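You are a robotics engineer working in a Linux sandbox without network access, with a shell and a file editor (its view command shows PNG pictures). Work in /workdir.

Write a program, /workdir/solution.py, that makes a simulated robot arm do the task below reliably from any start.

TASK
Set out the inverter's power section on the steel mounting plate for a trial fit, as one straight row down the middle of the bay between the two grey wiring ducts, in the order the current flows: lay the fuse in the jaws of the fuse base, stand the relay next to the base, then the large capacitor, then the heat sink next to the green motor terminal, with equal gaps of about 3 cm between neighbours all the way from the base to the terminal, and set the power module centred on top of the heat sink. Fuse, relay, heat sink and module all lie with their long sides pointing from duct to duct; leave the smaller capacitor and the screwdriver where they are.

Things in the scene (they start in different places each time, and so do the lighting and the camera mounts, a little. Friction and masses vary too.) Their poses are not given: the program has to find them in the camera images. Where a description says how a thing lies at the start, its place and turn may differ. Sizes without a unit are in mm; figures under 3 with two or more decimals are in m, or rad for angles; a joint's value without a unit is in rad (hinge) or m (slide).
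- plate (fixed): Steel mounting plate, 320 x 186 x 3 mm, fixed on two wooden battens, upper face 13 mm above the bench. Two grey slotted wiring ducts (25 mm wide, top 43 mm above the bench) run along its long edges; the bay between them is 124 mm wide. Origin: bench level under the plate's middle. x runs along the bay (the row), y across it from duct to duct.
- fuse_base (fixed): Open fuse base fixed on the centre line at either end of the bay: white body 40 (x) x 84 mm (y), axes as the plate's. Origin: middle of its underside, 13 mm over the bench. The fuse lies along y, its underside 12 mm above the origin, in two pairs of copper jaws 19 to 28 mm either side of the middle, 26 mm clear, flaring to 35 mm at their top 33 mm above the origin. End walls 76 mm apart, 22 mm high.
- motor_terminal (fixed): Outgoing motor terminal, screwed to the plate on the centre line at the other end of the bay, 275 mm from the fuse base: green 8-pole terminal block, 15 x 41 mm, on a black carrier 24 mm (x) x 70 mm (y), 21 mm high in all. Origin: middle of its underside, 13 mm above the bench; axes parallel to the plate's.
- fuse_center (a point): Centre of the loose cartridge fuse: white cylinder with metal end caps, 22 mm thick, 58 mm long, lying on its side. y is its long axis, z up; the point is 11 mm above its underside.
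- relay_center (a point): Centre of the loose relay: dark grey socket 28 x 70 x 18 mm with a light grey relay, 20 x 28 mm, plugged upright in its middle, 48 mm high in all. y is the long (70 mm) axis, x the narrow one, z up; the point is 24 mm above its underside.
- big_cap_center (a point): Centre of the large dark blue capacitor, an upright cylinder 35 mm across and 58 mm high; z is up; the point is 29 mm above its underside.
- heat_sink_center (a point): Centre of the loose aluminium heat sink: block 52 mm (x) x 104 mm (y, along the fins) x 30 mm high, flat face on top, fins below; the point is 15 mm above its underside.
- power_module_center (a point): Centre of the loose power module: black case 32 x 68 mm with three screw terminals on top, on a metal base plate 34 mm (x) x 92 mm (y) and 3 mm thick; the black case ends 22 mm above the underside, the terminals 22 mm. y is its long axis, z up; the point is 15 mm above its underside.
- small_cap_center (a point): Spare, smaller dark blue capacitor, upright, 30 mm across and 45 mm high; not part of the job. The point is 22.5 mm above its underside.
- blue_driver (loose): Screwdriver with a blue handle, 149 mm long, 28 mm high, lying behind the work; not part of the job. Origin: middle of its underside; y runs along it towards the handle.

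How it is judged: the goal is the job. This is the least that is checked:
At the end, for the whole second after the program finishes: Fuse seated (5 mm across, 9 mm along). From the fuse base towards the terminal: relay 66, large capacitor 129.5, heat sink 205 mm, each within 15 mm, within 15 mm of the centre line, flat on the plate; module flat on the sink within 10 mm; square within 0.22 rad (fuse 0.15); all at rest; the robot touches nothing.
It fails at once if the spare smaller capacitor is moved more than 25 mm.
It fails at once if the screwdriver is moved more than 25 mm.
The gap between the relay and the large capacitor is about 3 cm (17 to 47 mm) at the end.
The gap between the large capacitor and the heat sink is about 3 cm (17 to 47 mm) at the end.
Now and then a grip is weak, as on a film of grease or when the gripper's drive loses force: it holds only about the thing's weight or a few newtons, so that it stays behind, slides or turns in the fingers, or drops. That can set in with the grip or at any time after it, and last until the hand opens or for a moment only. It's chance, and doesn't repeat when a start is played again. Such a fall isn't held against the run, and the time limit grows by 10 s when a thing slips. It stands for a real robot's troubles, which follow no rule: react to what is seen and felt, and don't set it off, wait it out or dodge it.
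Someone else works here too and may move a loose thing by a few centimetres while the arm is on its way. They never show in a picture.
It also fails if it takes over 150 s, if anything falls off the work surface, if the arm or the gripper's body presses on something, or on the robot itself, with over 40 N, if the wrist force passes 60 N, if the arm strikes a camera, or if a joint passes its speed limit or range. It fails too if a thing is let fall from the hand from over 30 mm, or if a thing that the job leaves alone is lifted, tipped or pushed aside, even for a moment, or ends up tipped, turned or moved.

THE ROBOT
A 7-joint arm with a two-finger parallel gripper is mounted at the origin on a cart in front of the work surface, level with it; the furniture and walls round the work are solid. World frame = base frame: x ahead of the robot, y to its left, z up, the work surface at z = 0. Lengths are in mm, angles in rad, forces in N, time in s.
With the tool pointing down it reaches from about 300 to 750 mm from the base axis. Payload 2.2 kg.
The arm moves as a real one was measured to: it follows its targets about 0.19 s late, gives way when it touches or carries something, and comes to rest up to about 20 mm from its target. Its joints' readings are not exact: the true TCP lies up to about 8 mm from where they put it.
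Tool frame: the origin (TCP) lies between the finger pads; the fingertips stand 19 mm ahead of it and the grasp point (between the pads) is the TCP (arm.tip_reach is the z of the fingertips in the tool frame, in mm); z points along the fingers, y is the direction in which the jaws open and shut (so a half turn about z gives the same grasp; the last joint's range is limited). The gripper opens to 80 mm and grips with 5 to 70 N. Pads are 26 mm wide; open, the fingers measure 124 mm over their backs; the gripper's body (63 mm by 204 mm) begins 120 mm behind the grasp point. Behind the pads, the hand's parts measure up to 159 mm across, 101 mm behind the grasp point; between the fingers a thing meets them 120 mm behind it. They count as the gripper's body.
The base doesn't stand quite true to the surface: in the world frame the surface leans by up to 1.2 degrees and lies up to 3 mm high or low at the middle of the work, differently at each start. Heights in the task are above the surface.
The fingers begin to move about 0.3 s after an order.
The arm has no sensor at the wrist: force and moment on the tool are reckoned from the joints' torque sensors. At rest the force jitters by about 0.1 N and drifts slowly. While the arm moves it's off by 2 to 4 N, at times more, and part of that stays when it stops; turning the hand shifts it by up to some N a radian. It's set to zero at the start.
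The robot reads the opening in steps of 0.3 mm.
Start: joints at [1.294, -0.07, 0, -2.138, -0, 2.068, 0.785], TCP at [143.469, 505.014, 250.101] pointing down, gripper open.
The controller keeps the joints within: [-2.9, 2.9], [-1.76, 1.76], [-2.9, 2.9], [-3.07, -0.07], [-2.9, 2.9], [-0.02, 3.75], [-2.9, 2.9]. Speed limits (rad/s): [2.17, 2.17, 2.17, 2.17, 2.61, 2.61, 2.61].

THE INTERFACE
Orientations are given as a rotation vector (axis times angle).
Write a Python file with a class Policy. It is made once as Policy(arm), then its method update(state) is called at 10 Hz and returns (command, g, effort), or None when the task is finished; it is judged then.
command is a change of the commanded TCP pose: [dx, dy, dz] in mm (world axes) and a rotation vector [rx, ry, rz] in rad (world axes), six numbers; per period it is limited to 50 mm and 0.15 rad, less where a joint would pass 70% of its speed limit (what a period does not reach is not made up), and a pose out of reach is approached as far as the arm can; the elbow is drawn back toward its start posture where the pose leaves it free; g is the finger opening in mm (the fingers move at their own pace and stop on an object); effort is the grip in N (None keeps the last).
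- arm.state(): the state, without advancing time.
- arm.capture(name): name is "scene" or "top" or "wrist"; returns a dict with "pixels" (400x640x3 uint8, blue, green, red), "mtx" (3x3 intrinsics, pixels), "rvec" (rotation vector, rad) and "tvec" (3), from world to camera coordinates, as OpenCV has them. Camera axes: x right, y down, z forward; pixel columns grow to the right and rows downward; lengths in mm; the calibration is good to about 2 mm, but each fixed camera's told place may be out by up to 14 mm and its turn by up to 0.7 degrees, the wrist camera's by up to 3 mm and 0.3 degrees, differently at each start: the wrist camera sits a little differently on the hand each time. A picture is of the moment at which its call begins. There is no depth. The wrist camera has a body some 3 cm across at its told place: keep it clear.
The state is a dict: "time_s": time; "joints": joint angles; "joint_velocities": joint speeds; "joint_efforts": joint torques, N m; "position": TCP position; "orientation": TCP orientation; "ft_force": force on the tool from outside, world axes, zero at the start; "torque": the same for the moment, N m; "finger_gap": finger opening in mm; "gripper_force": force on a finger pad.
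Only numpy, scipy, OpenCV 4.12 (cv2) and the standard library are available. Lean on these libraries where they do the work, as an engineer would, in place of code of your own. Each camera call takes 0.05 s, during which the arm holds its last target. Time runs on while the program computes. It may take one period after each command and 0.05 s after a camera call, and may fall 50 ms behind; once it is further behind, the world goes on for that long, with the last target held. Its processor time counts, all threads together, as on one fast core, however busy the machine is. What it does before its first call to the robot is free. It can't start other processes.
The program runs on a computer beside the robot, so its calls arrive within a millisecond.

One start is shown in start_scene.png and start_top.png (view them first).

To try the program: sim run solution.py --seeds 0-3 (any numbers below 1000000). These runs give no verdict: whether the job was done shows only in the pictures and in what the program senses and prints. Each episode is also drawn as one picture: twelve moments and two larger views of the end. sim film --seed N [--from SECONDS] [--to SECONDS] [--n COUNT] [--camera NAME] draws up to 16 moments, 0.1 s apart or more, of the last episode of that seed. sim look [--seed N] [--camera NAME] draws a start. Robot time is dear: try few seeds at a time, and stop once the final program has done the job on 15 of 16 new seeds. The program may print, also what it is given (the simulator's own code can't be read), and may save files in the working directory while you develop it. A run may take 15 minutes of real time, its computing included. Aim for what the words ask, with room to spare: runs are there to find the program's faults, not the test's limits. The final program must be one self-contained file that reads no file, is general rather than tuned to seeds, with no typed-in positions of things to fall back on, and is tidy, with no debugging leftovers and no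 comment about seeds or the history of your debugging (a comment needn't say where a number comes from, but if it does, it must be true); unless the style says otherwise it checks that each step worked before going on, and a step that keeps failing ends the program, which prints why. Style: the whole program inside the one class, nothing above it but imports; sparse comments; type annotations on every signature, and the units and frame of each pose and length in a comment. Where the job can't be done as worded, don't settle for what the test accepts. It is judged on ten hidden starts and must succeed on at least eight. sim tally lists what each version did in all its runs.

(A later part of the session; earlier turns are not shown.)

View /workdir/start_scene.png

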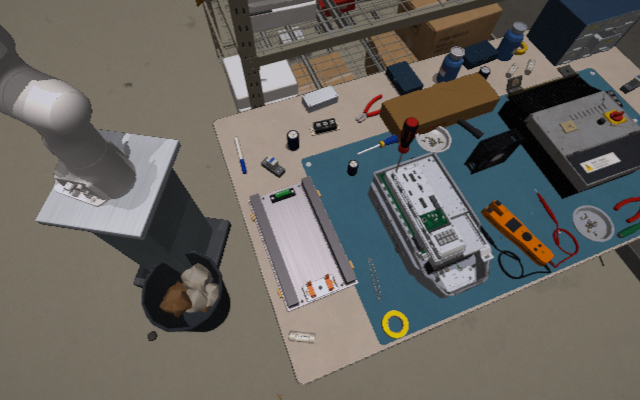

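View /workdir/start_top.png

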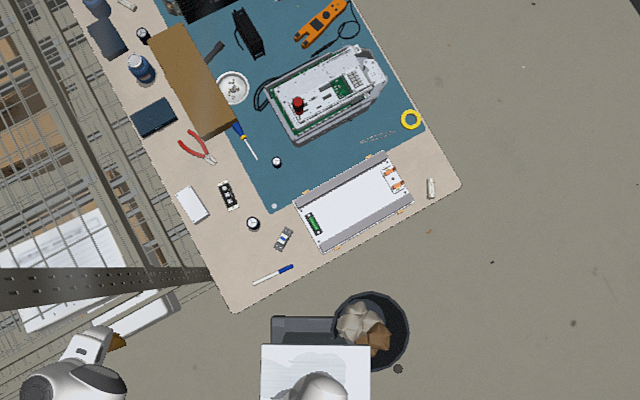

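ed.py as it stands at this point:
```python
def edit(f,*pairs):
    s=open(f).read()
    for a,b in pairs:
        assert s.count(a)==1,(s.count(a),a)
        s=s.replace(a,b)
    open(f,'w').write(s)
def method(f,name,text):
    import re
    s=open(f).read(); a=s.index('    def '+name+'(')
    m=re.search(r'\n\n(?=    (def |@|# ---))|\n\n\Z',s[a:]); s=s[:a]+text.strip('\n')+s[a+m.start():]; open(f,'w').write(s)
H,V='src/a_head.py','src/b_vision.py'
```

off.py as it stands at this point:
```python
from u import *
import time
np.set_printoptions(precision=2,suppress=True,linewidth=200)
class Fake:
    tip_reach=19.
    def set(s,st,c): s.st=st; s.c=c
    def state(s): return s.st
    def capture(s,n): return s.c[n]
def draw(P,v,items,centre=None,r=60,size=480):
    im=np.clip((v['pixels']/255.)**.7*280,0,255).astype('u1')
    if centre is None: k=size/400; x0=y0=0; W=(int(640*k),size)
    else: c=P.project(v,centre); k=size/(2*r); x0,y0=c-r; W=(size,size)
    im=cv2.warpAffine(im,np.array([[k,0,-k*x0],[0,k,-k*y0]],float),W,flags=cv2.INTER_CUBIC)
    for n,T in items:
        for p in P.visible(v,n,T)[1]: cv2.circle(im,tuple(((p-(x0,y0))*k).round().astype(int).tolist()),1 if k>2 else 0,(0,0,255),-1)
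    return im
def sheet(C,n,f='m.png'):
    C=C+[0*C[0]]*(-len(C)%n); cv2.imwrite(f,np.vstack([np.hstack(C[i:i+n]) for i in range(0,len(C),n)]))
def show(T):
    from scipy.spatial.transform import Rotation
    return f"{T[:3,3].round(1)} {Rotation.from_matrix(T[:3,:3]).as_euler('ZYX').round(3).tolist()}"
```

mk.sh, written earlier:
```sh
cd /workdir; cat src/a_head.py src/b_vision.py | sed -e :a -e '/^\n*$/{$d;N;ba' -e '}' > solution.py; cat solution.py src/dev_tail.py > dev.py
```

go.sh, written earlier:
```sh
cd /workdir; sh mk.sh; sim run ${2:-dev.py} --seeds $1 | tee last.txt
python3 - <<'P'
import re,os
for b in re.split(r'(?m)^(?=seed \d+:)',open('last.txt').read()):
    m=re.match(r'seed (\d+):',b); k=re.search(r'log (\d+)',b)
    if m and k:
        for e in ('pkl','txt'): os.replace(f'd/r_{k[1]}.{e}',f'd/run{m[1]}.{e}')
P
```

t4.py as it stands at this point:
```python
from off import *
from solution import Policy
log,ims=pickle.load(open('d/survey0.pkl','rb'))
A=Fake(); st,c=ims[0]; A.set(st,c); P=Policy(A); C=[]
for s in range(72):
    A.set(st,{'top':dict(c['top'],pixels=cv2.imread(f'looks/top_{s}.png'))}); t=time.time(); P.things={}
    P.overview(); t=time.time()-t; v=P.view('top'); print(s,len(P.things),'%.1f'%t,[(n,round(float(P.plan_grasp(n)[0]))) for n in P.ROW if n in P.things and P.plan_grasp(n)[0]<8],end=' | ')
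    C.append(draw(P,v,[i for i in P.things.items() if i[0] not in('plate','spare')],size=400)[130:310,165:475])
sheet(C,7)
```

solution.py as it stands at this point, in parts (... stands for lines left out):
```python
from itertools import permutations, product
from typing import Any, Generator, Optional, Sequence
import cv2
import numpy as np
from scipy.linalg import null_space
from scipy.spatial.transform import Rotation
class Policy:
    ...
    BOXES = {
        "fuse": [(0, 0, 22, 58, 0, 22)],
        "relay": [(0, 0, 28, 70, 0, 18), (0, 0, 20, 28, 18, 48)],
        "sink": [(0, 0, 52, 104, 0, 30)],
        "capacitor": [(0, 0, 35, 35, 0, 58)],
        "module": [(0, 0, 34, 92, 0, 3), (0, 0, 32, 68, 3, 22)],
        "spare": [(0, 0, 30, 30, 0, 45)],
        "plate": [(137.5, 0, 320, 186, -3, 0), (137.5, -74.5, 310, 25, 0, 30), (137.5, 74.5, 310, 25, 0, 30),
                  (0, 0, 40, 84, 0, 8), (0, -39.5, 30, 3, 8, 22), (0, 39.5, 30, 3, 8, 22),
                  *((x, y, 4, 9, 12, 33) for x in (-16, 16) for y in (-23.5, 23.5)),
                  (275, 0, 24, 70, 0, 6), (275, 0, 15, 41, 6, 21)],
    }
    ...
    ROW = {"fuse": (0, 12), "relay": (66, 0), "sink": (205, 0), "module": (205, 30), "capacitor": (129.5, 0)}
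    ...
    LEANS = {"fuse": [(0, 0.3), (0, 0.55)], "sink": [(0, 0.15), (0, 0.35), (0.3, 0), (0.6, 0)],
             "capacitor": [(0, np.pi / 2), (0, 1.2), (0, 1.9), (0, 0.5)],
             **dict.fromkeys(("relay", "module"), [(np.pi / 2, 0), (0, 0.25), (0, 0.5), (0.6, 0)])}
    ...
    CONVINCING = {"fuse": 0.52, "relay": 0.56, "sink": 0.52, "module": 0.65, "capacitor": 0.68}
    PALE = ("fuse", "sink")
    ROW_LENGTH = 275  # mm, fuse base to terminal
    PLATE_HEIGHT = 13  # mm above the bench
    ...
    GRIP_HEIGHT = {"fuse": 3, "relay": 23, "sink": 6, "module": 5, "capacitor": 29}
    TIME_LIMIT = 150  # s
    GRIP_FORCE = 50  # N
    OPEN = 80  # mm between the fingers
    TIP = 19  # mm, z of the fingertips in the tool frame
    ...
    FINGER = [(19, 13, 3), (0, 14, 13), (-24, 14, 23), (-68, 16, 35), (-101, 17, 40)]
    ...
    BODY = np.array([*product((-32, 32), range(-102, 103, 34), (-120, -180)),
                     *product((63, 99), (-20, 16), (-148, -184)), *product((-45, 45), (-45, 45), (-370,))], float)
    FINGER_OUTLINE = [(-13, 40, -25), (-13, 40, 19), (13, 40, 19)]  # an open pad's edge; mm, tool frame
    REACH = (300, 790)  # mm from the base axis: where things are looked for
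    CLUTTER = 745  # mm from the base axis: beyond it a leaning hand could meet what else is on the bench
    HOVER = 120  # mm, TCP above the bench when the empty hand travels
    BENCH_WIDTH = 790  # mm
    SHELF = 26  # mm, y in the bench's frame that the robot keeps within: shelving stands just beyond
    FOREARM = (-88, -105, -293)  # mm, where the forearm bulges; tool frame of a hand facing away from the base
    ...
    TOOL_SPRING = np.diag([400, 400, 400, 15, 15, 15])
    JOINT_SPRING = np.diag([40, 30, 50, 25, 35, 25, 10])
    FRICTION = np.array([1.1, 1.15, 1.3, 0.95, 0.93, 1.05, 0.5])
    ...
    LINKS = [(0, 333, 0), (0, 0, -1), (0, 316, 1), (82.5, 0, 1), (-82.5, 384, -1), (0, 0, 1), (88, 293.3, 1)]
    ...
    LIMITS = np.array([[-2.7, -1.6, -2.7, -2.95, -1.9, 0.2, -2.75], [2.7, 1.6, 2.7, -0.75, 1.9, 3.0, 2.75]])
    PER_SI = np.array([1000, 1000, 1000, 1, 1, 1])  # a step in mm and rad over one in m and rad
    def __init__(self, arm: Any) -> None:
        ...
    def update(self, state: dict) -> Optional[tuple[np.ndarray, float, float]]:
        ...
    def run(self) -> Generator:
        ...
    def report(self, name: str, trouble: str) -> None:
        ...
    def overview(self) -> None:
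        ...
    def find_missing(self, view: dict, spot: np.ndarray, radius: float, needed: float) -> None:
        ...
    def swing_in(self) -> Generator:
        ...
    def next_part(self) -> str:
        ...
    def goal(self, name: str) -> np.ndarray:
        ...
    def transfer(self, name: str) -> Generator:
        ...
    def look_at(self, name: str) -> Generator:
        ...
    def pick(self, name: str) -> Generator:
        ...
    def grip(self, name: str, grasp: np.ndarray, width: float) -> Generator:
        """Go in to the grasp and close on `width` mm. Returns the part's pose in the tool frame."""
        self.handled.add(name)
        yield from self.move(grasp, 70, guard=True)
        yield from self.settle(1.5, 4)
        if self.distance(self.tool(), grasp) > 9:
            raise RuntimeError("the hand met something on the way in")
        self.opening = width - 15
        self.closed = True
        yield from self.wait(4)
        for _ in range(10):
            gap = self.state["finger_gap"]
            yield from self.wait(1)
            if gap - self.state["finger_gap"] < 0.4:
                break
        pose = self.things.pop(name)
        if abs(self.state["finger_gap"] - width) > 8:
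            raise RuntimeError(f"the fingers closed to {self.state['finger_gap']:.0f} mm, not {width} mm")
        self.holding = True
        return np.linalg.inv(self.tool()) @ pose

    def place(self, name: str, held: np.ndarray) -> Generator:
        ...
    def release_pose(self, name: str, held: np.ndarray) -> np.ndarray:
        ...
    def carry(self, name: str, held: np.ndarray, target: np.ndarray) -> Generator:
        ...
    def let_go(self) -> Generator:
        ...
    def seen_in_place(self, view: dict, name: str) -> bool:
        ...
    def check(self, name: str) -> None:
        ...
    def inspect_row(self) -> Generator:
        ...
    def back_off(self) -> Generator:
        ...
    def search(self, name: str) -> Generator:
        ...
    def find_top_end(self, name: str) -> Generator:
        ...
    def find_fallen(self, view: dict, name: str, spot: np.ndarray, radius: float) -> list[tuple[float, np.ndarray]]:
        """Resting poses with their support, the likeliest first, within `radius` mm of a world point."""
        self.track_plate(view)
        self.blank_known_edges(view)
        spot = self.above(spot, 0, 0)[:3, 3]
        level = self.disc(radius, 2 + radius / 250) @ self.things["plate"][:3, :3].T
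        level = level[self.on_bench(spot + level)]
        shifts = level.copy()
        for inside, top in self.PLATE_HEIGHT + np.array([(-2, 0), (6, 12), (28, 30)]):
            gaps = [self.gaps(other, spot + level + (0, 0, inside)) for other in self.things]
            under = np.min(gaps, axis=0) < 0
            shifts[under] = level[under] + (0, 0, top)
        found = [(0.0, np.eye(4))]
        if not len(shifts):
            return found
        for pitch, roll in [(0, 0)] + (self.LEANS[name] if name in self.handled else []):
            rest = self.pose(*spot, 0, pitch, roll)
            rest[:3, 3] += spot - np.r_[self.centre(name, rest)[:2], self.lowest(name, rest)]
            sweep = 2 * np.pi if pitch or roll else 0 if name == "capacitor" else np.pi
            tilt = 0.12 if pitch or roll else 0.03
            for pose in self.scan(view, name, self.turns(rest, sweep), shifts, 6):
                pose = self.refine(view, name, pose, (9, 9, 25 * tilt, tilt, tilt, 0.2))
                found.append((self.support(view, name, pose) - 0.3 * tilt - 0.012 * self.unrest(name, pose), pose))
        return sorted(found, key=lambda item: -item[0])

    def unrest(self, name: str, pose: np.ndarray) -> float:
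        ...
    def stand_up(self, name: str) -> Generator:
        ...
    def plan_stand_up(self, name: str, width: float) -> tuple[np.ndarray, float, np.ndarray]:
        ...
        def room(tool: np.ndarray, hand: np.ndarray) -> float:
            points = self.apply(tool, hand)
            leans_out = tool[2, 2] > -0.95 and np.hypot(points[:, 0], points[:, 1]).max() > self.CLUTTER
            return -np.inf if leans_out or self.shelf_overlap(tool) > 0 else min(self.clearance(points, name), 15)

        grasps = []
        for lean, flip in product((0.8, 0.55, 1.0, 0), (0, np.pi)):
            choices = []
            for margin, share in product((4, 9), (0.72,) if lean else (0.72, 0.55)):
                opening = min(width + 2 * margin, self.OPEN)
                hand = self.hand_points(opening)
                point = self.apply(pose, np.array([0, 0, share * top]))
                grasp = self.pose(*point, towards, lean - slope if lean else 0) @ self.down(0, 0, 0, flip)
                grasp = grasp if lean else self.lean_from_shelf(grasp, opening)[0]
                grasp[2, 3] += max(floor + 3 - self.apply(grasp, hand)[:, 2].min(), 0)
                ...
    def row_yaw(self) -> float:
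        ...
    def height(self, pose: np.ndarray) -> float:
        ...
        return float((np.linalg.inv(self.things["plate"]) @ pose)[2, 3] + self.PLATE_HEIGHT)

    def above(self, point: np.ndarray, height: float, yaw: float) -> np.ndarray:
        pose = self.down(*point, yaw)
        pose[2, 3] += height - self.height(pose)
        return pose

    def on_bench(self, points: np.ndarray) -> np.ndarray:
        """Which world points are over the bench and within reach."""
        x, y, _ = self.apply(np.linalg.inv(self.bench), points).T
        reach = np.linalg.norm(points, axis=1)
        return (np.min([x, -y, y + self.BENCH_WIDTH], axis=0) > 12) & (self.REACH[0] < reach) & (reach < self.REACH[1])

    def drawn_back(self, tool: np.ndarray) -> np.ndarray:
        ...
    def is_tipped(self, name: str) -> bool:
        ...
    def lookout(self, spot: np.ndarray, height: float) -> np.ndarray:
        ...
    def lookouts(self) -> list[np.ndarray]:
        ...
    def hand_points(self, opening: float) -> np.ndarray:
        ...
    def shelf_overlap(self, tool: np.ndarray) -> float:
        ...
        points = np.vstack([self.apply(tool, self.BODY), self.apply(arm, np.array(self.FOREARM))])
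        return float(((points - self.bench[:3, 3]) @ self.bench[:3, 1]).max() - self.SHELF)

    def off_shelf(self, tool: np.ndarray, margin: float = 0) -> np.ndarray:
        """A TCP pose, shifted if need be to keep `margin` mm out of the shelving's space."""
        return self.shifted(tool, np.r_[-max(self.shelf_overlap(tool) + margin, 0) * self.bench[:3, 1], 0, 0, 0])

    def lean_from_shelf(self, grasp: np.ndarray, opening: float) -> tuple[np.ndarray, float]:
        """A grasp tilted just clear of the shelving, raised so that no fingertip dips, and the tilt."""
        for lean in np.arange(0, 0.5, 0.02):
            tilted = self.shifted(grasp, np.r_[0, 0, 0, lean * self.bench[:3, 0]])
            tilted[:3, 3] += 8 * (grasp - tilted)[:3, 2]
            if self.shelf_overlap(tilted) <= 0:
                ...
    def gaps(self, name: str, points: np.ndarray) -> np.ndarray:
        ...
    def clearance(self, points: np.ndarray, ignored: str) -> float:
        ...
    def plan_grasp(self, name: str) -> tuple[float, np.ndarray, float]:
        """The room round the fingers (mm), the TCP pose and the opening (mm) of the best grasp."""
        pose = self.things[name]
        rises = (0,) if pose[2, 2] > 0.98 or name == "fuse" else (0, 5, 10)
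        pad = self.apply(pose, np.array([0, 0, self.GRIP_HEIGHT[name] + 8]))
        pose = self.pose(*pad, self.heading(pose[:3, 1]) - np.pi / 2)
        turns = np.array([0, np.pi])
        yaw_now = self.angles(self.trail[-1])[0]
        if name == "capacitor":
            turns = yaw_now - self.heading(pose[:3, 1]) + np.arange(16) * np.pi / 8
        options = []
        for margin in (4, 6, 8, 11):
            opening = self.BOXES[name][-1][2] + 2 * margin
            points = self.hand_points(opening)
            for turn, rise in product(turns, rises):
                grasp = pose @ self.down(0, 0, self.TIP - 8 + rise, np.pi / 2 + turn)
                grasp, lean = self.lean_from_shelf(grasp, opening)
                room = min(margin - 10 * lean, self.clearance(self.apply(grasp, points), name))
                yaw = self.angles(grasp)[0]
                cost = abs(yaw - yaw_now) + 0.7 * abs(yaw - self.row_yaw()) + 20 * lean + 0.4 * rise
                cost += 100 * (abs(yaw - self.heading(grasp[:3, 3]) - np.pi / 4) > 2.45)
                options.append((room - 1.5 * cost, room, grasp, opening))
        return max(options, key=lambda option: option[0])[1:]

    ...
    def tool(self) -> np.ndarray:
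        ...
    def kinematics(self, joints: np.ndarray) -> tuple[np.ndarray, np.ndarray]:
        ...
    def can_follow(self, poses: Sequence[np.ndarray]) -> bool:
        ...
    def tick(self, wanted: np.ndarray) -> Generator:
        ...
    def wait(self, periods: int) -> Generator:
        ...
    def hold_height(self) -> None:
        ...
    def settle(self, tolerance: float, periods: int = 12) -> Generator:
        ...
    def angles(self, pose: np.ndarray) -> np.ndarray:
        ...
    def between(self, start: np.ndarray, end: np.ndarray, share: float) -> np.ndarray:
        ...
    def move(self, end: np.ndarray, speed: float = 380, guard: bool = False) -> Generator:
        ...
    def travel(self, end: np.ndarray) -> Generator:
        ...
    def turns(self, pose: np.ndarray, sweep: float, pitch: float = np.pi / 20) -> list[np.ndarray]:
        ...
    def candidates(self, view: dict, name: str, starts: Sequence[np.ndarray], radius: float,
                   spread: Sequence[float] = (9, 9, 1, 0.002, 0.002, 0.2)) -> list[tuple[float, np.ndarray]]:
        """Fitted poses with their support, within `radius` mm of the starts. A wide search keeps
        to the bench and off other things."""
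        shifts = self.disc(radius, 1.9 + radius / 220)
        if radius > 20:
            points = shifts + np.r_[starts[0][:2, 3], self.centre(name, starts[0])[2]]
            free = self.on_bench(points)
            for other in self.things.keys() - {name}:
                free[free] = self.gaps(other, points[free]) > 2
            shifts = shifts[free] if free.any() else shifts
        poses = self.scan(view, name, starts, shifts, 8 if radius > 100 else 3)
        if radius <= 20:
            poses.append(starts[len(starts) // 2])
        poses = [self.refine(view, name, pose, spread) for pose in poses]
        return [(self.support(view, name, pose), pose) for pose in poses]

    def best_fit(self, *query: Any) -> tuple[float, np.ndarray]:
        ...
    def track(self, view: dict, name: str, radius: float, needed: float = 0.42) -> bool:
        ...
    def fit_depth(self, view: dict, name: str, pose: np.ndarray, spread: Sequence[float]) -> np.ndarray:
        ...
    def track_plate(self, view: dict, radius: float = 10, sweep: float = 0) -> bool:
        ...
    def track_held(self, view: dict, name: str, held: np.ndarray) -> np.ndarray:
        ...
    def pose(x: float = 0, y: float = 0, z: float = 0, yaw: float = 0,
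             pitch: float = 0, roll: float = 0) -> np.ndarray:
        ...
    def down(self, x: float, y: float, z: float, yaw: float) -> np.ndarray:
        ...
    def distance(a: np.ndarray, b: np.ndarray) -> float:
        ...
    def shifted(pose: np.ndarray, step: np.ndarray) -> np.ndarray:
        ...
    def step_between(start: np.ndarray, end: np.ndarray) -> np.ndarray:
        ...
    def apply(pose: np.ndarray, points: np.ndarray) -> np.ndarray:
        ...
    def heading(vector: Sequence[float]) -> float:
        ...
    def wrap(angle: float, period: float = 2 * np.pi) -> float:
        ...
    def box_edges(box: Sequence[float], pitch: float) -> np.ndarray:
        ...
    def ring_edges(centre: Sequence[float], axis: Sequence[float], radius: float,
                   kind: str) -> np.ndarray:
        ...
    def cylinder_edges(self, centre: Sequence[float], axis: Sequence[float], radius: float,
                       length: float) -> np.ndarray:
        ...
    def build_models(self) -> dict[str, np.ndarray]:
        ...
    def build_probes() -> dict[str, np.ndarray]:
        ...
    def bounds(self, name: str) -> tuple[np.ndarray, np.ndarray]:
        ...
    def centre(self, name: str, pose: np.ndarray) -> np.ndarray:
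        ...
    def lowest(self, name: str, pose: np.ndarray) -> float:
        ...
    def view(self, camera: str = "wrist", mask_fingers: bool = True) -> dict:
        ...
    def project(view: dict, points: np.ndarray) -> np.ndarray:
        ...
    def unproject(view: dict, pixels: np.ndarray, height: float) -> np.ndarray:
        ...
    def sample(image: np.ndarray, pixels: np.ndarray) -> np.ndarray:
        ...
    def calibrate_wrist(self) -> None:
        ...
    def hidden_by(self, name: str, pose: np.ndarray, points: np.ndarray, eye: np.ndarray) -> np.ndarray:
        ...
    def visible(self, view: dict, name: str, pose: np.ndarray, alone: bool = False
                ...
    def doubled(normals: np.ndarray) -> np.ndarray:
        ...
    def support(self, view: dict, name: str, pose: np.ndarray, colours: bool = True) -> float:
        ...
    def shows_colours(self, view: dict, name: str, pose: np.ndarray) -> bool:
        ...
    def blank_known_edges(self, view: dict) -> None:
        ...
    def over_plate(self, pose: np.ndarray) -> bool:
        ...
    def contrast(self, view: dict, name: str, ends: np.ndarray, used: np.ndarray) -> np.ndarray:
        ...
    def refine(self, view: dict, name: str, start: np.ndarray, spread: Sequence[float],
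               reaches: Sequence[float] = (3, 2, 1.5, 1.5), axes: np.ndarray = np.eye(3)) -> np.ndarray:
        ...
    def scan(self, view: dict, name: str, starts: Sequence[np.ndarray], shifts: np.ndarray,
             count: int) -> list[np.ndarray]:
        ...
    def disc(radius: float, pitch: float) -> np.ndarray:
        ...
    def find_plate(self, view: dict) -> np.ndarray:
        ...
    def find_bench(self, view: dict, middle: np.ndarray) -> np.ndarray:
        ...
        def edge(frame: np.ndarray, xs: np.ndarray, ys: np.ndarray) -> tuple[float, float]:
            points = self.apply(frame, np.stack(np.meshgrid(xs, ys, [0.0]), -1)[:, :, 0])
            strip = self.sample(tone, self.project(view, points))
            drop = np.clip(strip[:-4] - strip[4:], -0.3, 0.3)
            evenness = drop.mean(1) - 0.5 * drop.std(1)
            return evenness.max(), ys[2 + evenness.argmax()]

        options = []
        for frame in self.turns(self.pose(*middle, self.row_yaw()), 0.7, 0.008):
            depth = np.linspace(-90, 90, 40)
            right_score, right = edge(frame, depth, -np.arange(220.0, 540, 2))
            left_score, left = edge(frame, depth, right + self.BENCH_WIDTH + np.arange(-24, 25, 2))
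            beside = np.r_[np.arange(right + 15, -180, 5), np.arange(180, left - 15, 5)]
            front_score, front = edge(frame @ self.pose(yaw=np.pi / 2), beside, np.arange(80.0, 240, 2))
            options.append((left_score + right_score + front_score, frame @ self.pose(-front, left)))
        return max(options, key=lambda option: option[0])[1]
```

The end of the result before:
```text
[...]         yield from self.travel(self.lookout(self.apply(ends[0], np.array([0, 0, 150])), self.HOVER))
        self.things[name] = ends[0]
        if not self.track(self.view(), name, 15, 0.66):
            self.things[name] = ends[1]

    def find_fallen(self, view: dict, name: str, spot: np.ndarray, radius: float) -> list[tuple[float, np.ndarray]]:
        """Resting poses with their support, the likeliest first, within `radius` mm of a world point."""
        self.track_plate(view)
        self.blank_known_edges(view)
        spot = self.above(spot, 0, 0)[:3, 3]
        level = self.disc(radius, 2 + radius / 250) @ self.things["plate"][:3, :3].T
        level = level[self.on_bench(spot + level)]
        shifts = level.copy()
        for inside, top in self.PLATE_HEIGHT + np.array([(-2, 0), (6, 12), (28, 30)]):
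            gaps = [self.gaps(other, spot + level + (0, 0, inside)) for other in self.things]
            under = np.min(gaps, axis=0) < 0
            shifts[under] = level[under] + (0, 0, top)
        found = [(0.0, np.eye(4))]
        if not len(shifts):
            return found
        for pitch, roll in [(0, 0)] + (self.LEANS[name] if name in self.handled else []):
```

```bash
cd /workdir && sim run solution.py --seeds 200-203 | tee f1.txt; cat > ends.py <<'E'
import re,sys,cv2,numpy as np
F=re.findall(r'seed (\d+) drawn, picture: (\S+)',open(sys.argv[1]).read())
C=[cv2.putText(cv2.resize(cv2.imread(f)[675:],None,fx=.8,fy=.8,interpolation=cv2.INTER_AREA),s,(200,25),0,.8,(0,0,255),2) for s,f in F]
C+=[0*C[0]]*(len(C)%2); cv2.imwrite('m.png',np.vstack([np.hstack(C[i:i+2]) for i in range(0,len(C),2)]))
E
python3 ends.py f1.txt
```

View /workdir/m.png

```text
seed 200: ran (78.73 s, 2.42 s of it while the program computed)
  peaks (forces smoothed over 0.04 s; joint_speed as a share of its limit): {'wrist_N': 13.53, 'joint_speed': 0.53}
  printed:
    Done. Seen off the goal, along and across the row: fuse +0.1 +1.2 mm +0.00 rad, relay -0.1 +1.4 mm -0.00 rad, sink +0.5 +0.9 mm -0.00 rad, module +0.7 +2.0 mm -0.00 rad, capacitor -0.6 +0.8 mm +0.00 rad
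seed 201: ran (97.9 s, 2.85 s of it while the program computed)
  peaks (forces smoothed over 0.04 s; joint_speed as a share of its limit): {'wrist_N': 8.85, 'joint_speed': 0.52}
  printed:
    25 s, relay: the grip went weak, so it was put back.
    45 s, sink: the grip went weak, so it was put back.
    51 s, sink: the grip went weak, so it was put back.
    Done. Seen off the goal, along and across the row: fuse +0.8 +1.9 mm -0.00 rad, relay +0.2 +1.6 mm -0.01 rad, sink +1.4 +1.3 mm +0.00 rad, module +0.9 +1.1 mm -0.00 rad, capacitor -0.7 +2.0 mm +0.00 rad
seed 202: ran (81.1 s, 2.2 s of it while the program computed)
  peaks (forces smoothed over 0.04 s; joint_speed as a share of its limit): {'wrist_N': 9.24, 'joint_speed': 0.52}
  printed:
    26 s, relay: the grip went weak, so it was put back.
    Done. Seen off the goal, along and across the row: fuse -1.6 -1.0 mm -0.00 rad, relay +0.9 -0.5 mm -0.00 rad, sink -1.3 -0.9 mm +0.00 rad, module -0.4 -0.6 mm -0.00 rad, capacitor +0.6 -0.7 mm +0.00 rad
seed 203: ran (139.37 s, 34.08 s of it while the program computed)
  peaks (forces smoothed over 0.04 s; joint_speed as a share of its limit): {'wrist_N': 12.95, 'joint_speed': 0.44}; upsets: ['relay was moved 23 mm at 20.5 s']
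  printed:
    69 s, module: the fingers closed to 17 mm, not 32 mm.
    93 s, module: not found anywhere on the bench.
    112 s, module: not found anywhere on the bench.
    133 s, module: not found anywhere on the bench.
    Stopped: no time is left to look for the module.
seed 200 drawn, picture: /workdir/pics/film_33_200.png
seed 201 drawn, picture: /workdir/pics/film_33_201.png
seed 202 drawn, picture: /workdir/pics/film_33_202.png
seed 203 drawn, picture: /workdir/pics/film_33_203.png
4 run
```

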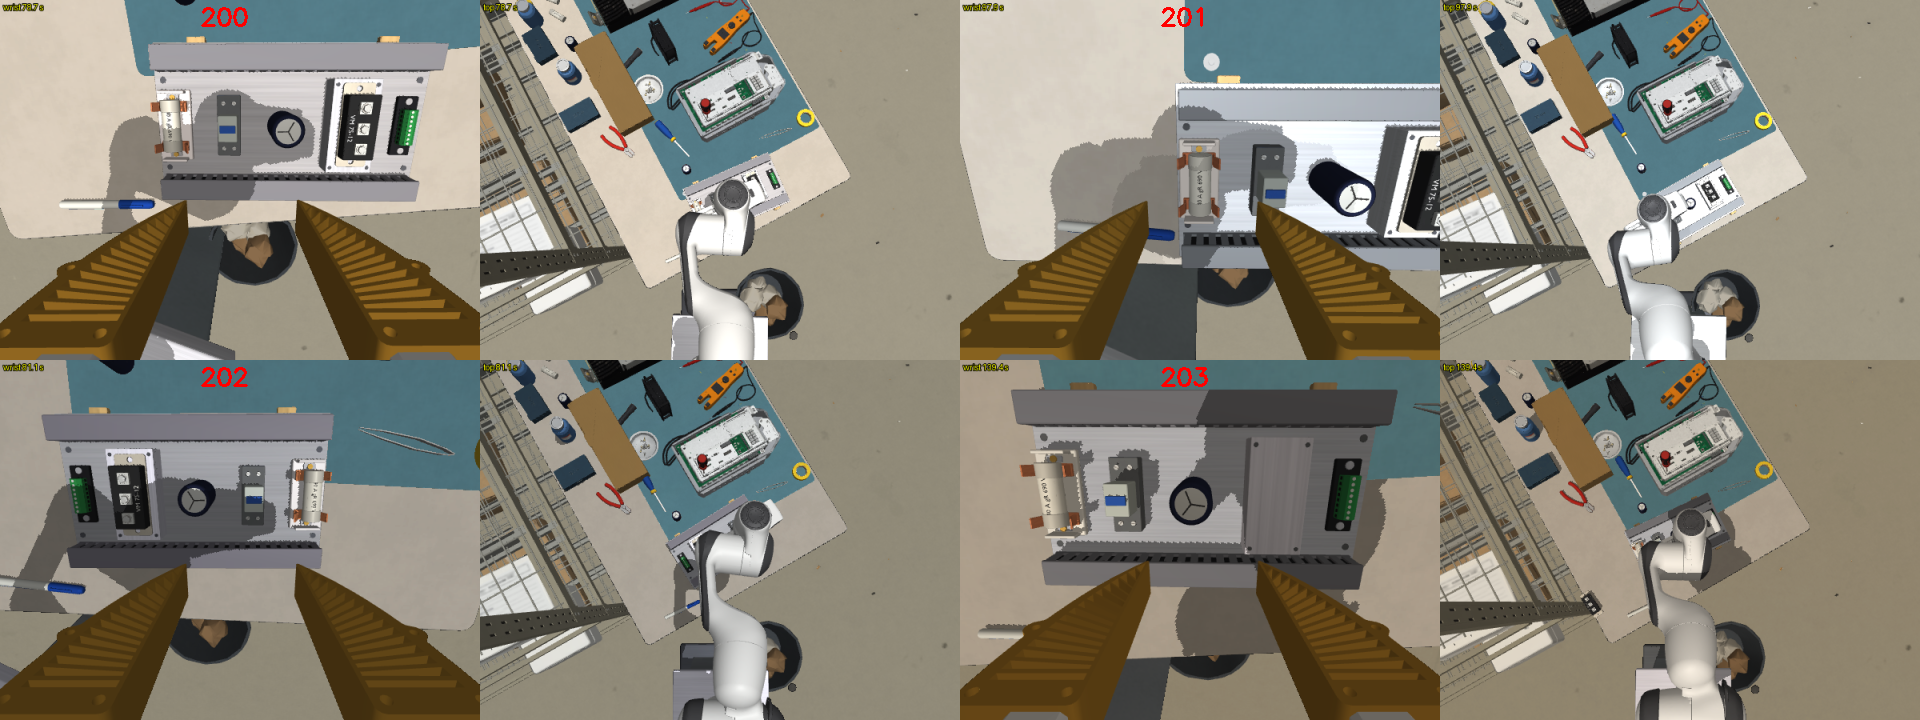

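```bash
cd /workdir && sim film --seed 203 --from 62 --to 71 --n 16 --camera wrist; sim film --seed 203 --from 0 --to 71 --n 16 --camera scene; sim film --seed 203 --from 64.5 --to 70 --n 12 --camera scene
```

```text
picture: /workdir/pics/part_6_203.png
picture: /workdir/pics/part_7_203.png
picture: /workdir/pics/part_8_203.png
```

View /workdir/pics/part_6_203.png

View /workdir/pics/part_8_203.png

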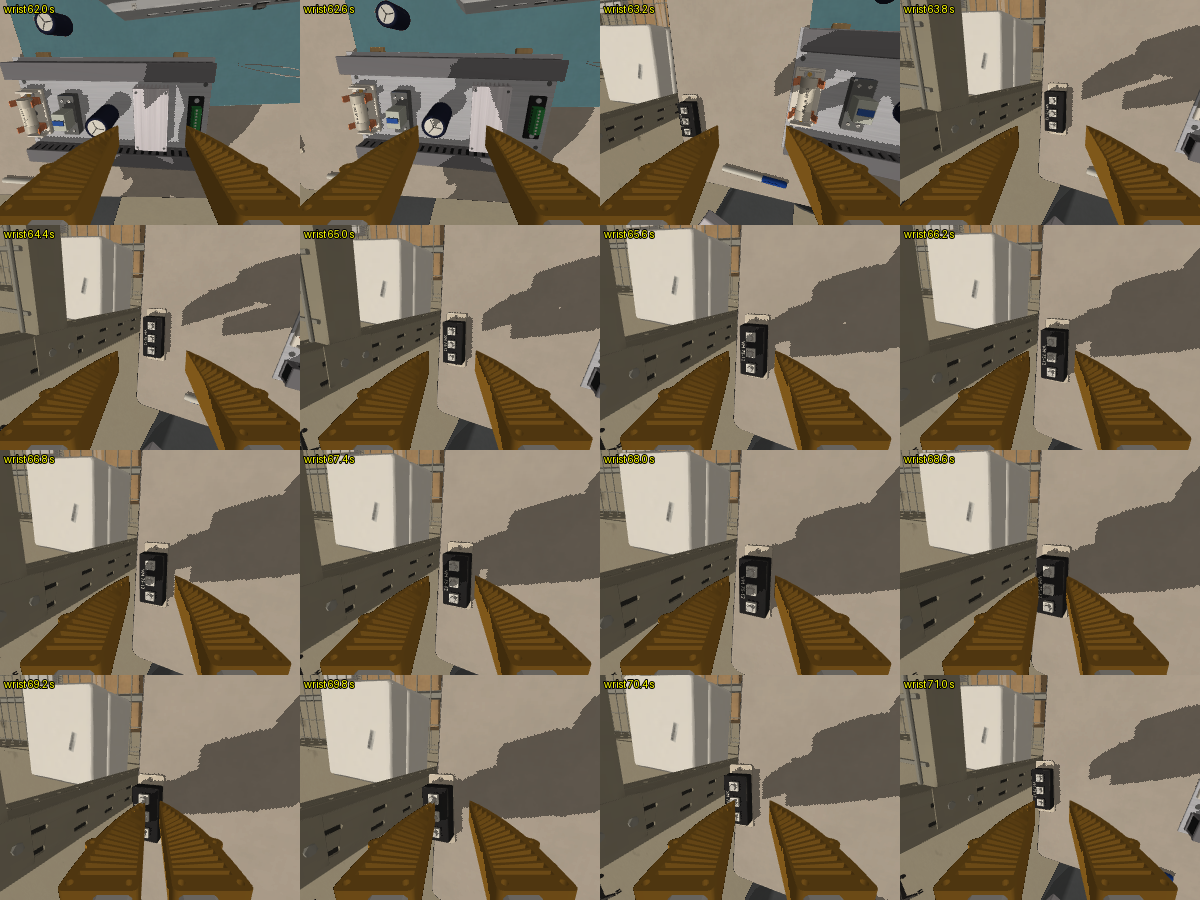

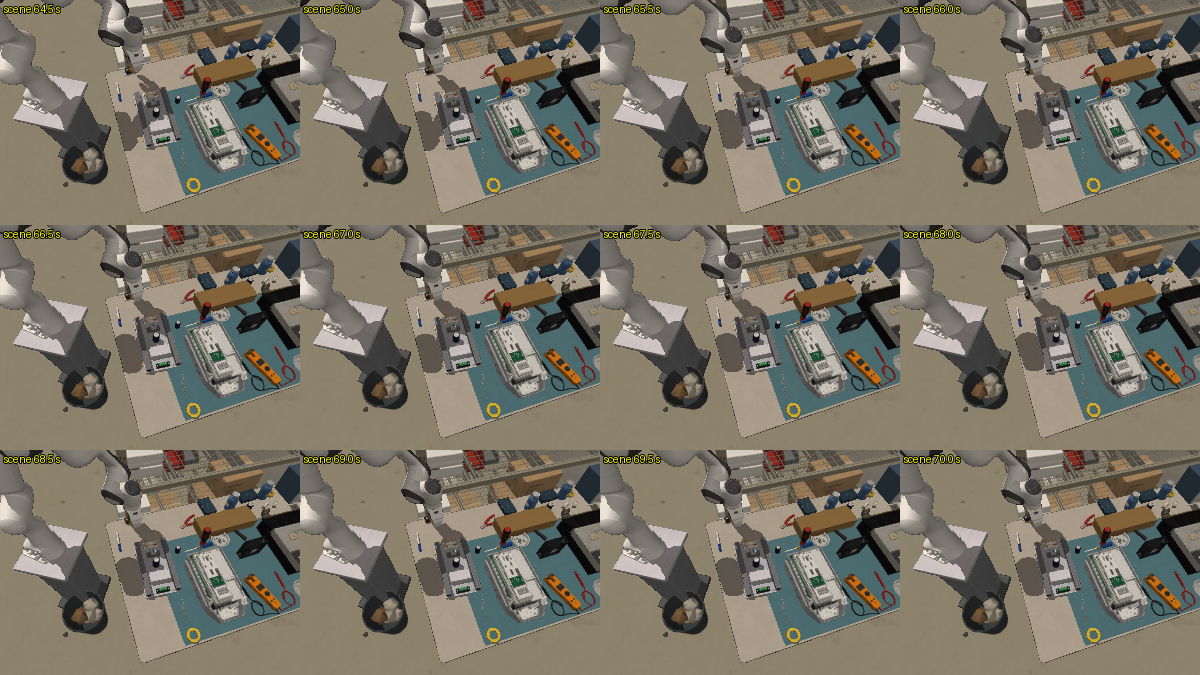

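```bash
cd /workdir && export OMP_NUM_THREADS=1 && python3 - <<'E'
from ed import *
method(H,'lean_from_shelf','''
    def lean_from_shelf(self, grasp: np.ndarray, width: float, dip: float) -> tuple[np.ndarray, float]:
        """A grasp tilted just clear of the shelving, and the tilt. It is raised so that, closed on
        `width` mm, no fingertip ends up more than `dip` mm lower."""
        for lean in np.arange(0, 0.5, 0.02):
            tilted = self.shifted(grasp, np.r_[0, 0, 0, lean * self.bench[:3, 0]])
            tilted[:3, 3] += 11 * (grasp - tilted)[:3, 2]
            if self.shelf_overlap(tilted) <= 0:
                break
        tilted[2, 3] += max(np.abs(tilted - grasp)[2, :2] @ (13, width / 2) - dip, 0)
        return tilted, lean
''')
edit(H,("self.lean_from_shelf(grasp, opening)[0]","self.lean_from_shelf(grasp, width, 2)[0]"),
("self.lean_from_shelf(grasp, opening)\n","self.lean_from_shelf(grasp, width, min(self.GRIP_HEIGHT[name], 5))\n"),
("""        options = []
        for margin in (4, 6, 8, 11):
            opening = self.BOXES[name][-1][2] + 2 * margin
""","""        width, options = self.BOXES[name][-1][2], []
        for margin in (4, 6, 8, 11):
            opening = width + 2 * margin
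"""),
('''    def on_bench(self, points: np.ndarray) -> np.ndarray:
        """Which world points are over the bench and within reach."""''','''    def on_bench(self, points: np.ndarray, margin: float) -> np.ndarray:
        """Which world points are within reach and at least `margin` mm inside the bench's edges."""'''),
("""        return (np.min([x, -y, y + self.BENCH_WIDTH], axis=0) > 12) & (self.REACH[0] < reach) & (reach < self.REACH[1])
""","""        inside = np.min([x, -y, y + self.BENCH_WIDTH], axis=0)
        return (inside > margin) & (self.REACH[0] < reach) & (reach < self.REACH[1])
"""),
("self.on_bench(spot + level)","self.on_bench(spot + level, -8)"),
("self.on_bench(points)\n","self.on_bench(points, 12 if radius > 100 else -8)\n"),
("""        pose = self.things.pop(name)
        if abs(""","""        if abs("""),
("return np.linalg.inv(self.tool()) @ pose\n\n    def place","return np.linalg.inv(self.tool()) @ self.things.pop(name)\n\n    def place"))
E
sh mk.sh; cat > t15.py <<'E'
from off import *
from solution import Policy
from multiprocessing import Pool
log,ims=pickle.load(open('d/survey0.pkl','rb'))
cv2.setNumThreads(0)
A=Fake(); st,c=ims[0]; A.set(st,c); P=Policy(A)
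def f(s):
    A.set(st,{'top':dict(c['top'],pixels=cv2.imread(f'looks/top_{s}.png'))}); P.things={}
    P.overview(); P.trail=[P.lookouts()[0]]*5; o=[]
    for n in P.ROW:
        if n in P.things:
            r,g,w=P.plan_grasp(n); o.append((round(abs(g[2,1]),2),round(abs(g[2,0]),2),s,n,round(r,1),w,round((np.linalg.inv(P.bench)@P.things[n])[1,3])))
    return o
R=sum(Pool(4).map(f,range(72)),[])
fm=lambda x:' '.join(map(str,x))
print('roll',*map(fm,sorted(R,reverse=True)[:16]),sep='\n'); print('pitch',*map(fm,sorted(R,key=lambda x:-x[1])[:6]),sep='\n');print('room',*map(fm,sorted(R,key=lambda x:x[4])[:10]),sep='\n')
E
python3 t15.py; sh go.sh 203; grep "GRIP\|gripped\|held module\|LETGO" d/run203.txt | cut -c1-160
```

```text
roll
0.35 0.02 69 module 7.4 54 -27
0.31 0.12 46 fuse 2.3 34 -33
0.31 0.01 71 module 7.8 54 -34
0.3 0.1 13 fuse 7.8 44 -35
0.28 0.02 59 fuse 8.2 44 -40
0.28 0.01 67 module 8.2 54 -37
0.27 0.13 8 fuse 8.0 44 -37
0.27 0.04 36 fuse 8.2 44 -42
0.24 0.08 45 relay 8.4 42 -45
0.24 0.08 16 module 8.4 54 -45
0.24 0.01 61 sink 8.6 74 -44
0.23 0.05 16 fuse 8.6 44 -48
0.23 0.05 4 sink 8.6 74 -49
0.22 0.09 14 relay 8.6 42 -48
0.22 0.02 60 relay 8.8 42 -48
0.21 0.05 27 module -0.8 40 -50
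pitch
0.0 0.16 25 fuse 9.4 44 -47
0.07 0.14 15 fuse 9.4 44 -46
0.27 0.13 8 fuse 8.0 44 -37
0.03 0.12 18 fuse 9.8 44 -57
0.31 0.12 46 fuse 2.3 34 -33
0.05 0.11 3 capacitor 9.8 57 -36
room
0.0 0.0 46 module -2.4 40 -134
0.21 0.05 27 module -0.8 40 -50
0.31 0.12 46 fuse 2.3 34 -33
0.0 0.0 21 fuse 4.4 34 -74
0.18 0.02 0 sink 5.2 68 -55
0.0 0.0 20 relay 6.9 36 -177
0.18 0.0 55 sink 7.0 74 -52
0.0 0.0 0 fuse 7.1 38 -536
0.01 0.02 27 sink 7.4 68 -69
0.35 0.02 69 module 7.4 54 -27
seed 203: ran (81.5 s, 2.6 s of it while the program computed)
  peaks (forces smoothed over 0.04 s; joint_speed as a share of its limit): {'wrist_N': 17.09, 'joint_speed': 0.43}; upsets: ['relay was moved 23 mm at 20.0 s']
  printed:
    log 309708
    Done. Seen off the goal, along and across the row: fuse -3.3 +0.6 mm -0.01 rad, relay -0.2 +1.4 mm -0.02 rad, sink +0.9 +1.0 mm +0.00 rad, module -0.3 -2.3 mm +0.00 rad, capacitor +0.7 +0.1 mm +0.00 rad
    log 309708
seed 203 drawn, picture: /workdir/pics/film_34_203.png
1 run
9.7 v4 GRIP fuse open 38 room 6.7
11.6 v4 gripped 19.151999999999997 49.92628633975983 [-0.83, -0.12, 0.64, 0.0, 0.0, 0.0] [-2.4 -1.4 -4.5]
16.6 v7 LETGO [0.24, 0.84, 0.0, -0.0, 0.0, 0.0] [-1.8  3.9  1.5]
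23.7 v10 GRIP relay open 42 room 72.4
25.7 v10 gripped 18.9 50.48695966601372 [-0.05, 0.32, 1.23, 0.0, -0.0, 0.0] [-2.6  1.8 -3.4]
32.2 v13 LETGO [-1.64, -0.63, 0.0, 0.0, 0.0, -0.0] [-1.5  2.8 -0.6]
38.2 v16 GRIP capacitor open 57 room 18.6
40.3 v16 gripped 32.004 49.96782124042511 [-0.78, -0.7, 0.98, -0.0, 0.0, -0.0] [-2.6  3.   0.1]
46.2 v19 LETGO [-1.62, 0.67, 0.0, -0.0, 0.0, 0.0] [-1.5  0.5 -0.2]
52.2 v22 GRIP sink open 74 room 85.4
54.2 v22 gripped 49.896 49.55412120645633 [-0.78, -0.55, 1.41, -0.0, 0.0, 0.0] [-2.1  0.4 -1. ]
60.6 v25 LETGO [0.39, 0.25, 0.0, 0.0, -0.0, 0.01] [-2.7  0.8 -3.7]
67.9 v28 GRIP module open 54 room 69.8
69.7 v28 gripped 32.508 47.62246670301465 [0.02, -0.17, 7.5, 0.0, -0.0, 0.0] [-2.6  1.2  0.1]
73.4 v29 held module 0.71 [-0.0, 4.9, 30.0] [1.574, 0.367, 3.117] was [-0.4, 7.5, 31.1] [1.572, 0.366, 3.123]
74.2 v30 held module 0.77 [0.3, 3.6, 25.9] [1.569, 0.356, 3.081] was [-0.0, 4.9, 30.0] [1.574, 0.367, 3.117]
76.7 v31 held module 0.75 [0.5, 4.1, 26.3] [1.568, 0.372, 3.083] was [0.3, 3.6, 25.9] [1.569, 0.356, 3.081]
76.7 v31 LETGO [-4.08, 1.43, 0.0, 0.0, 0.0, 0.01] [-4.6  1.4  0.9]
```

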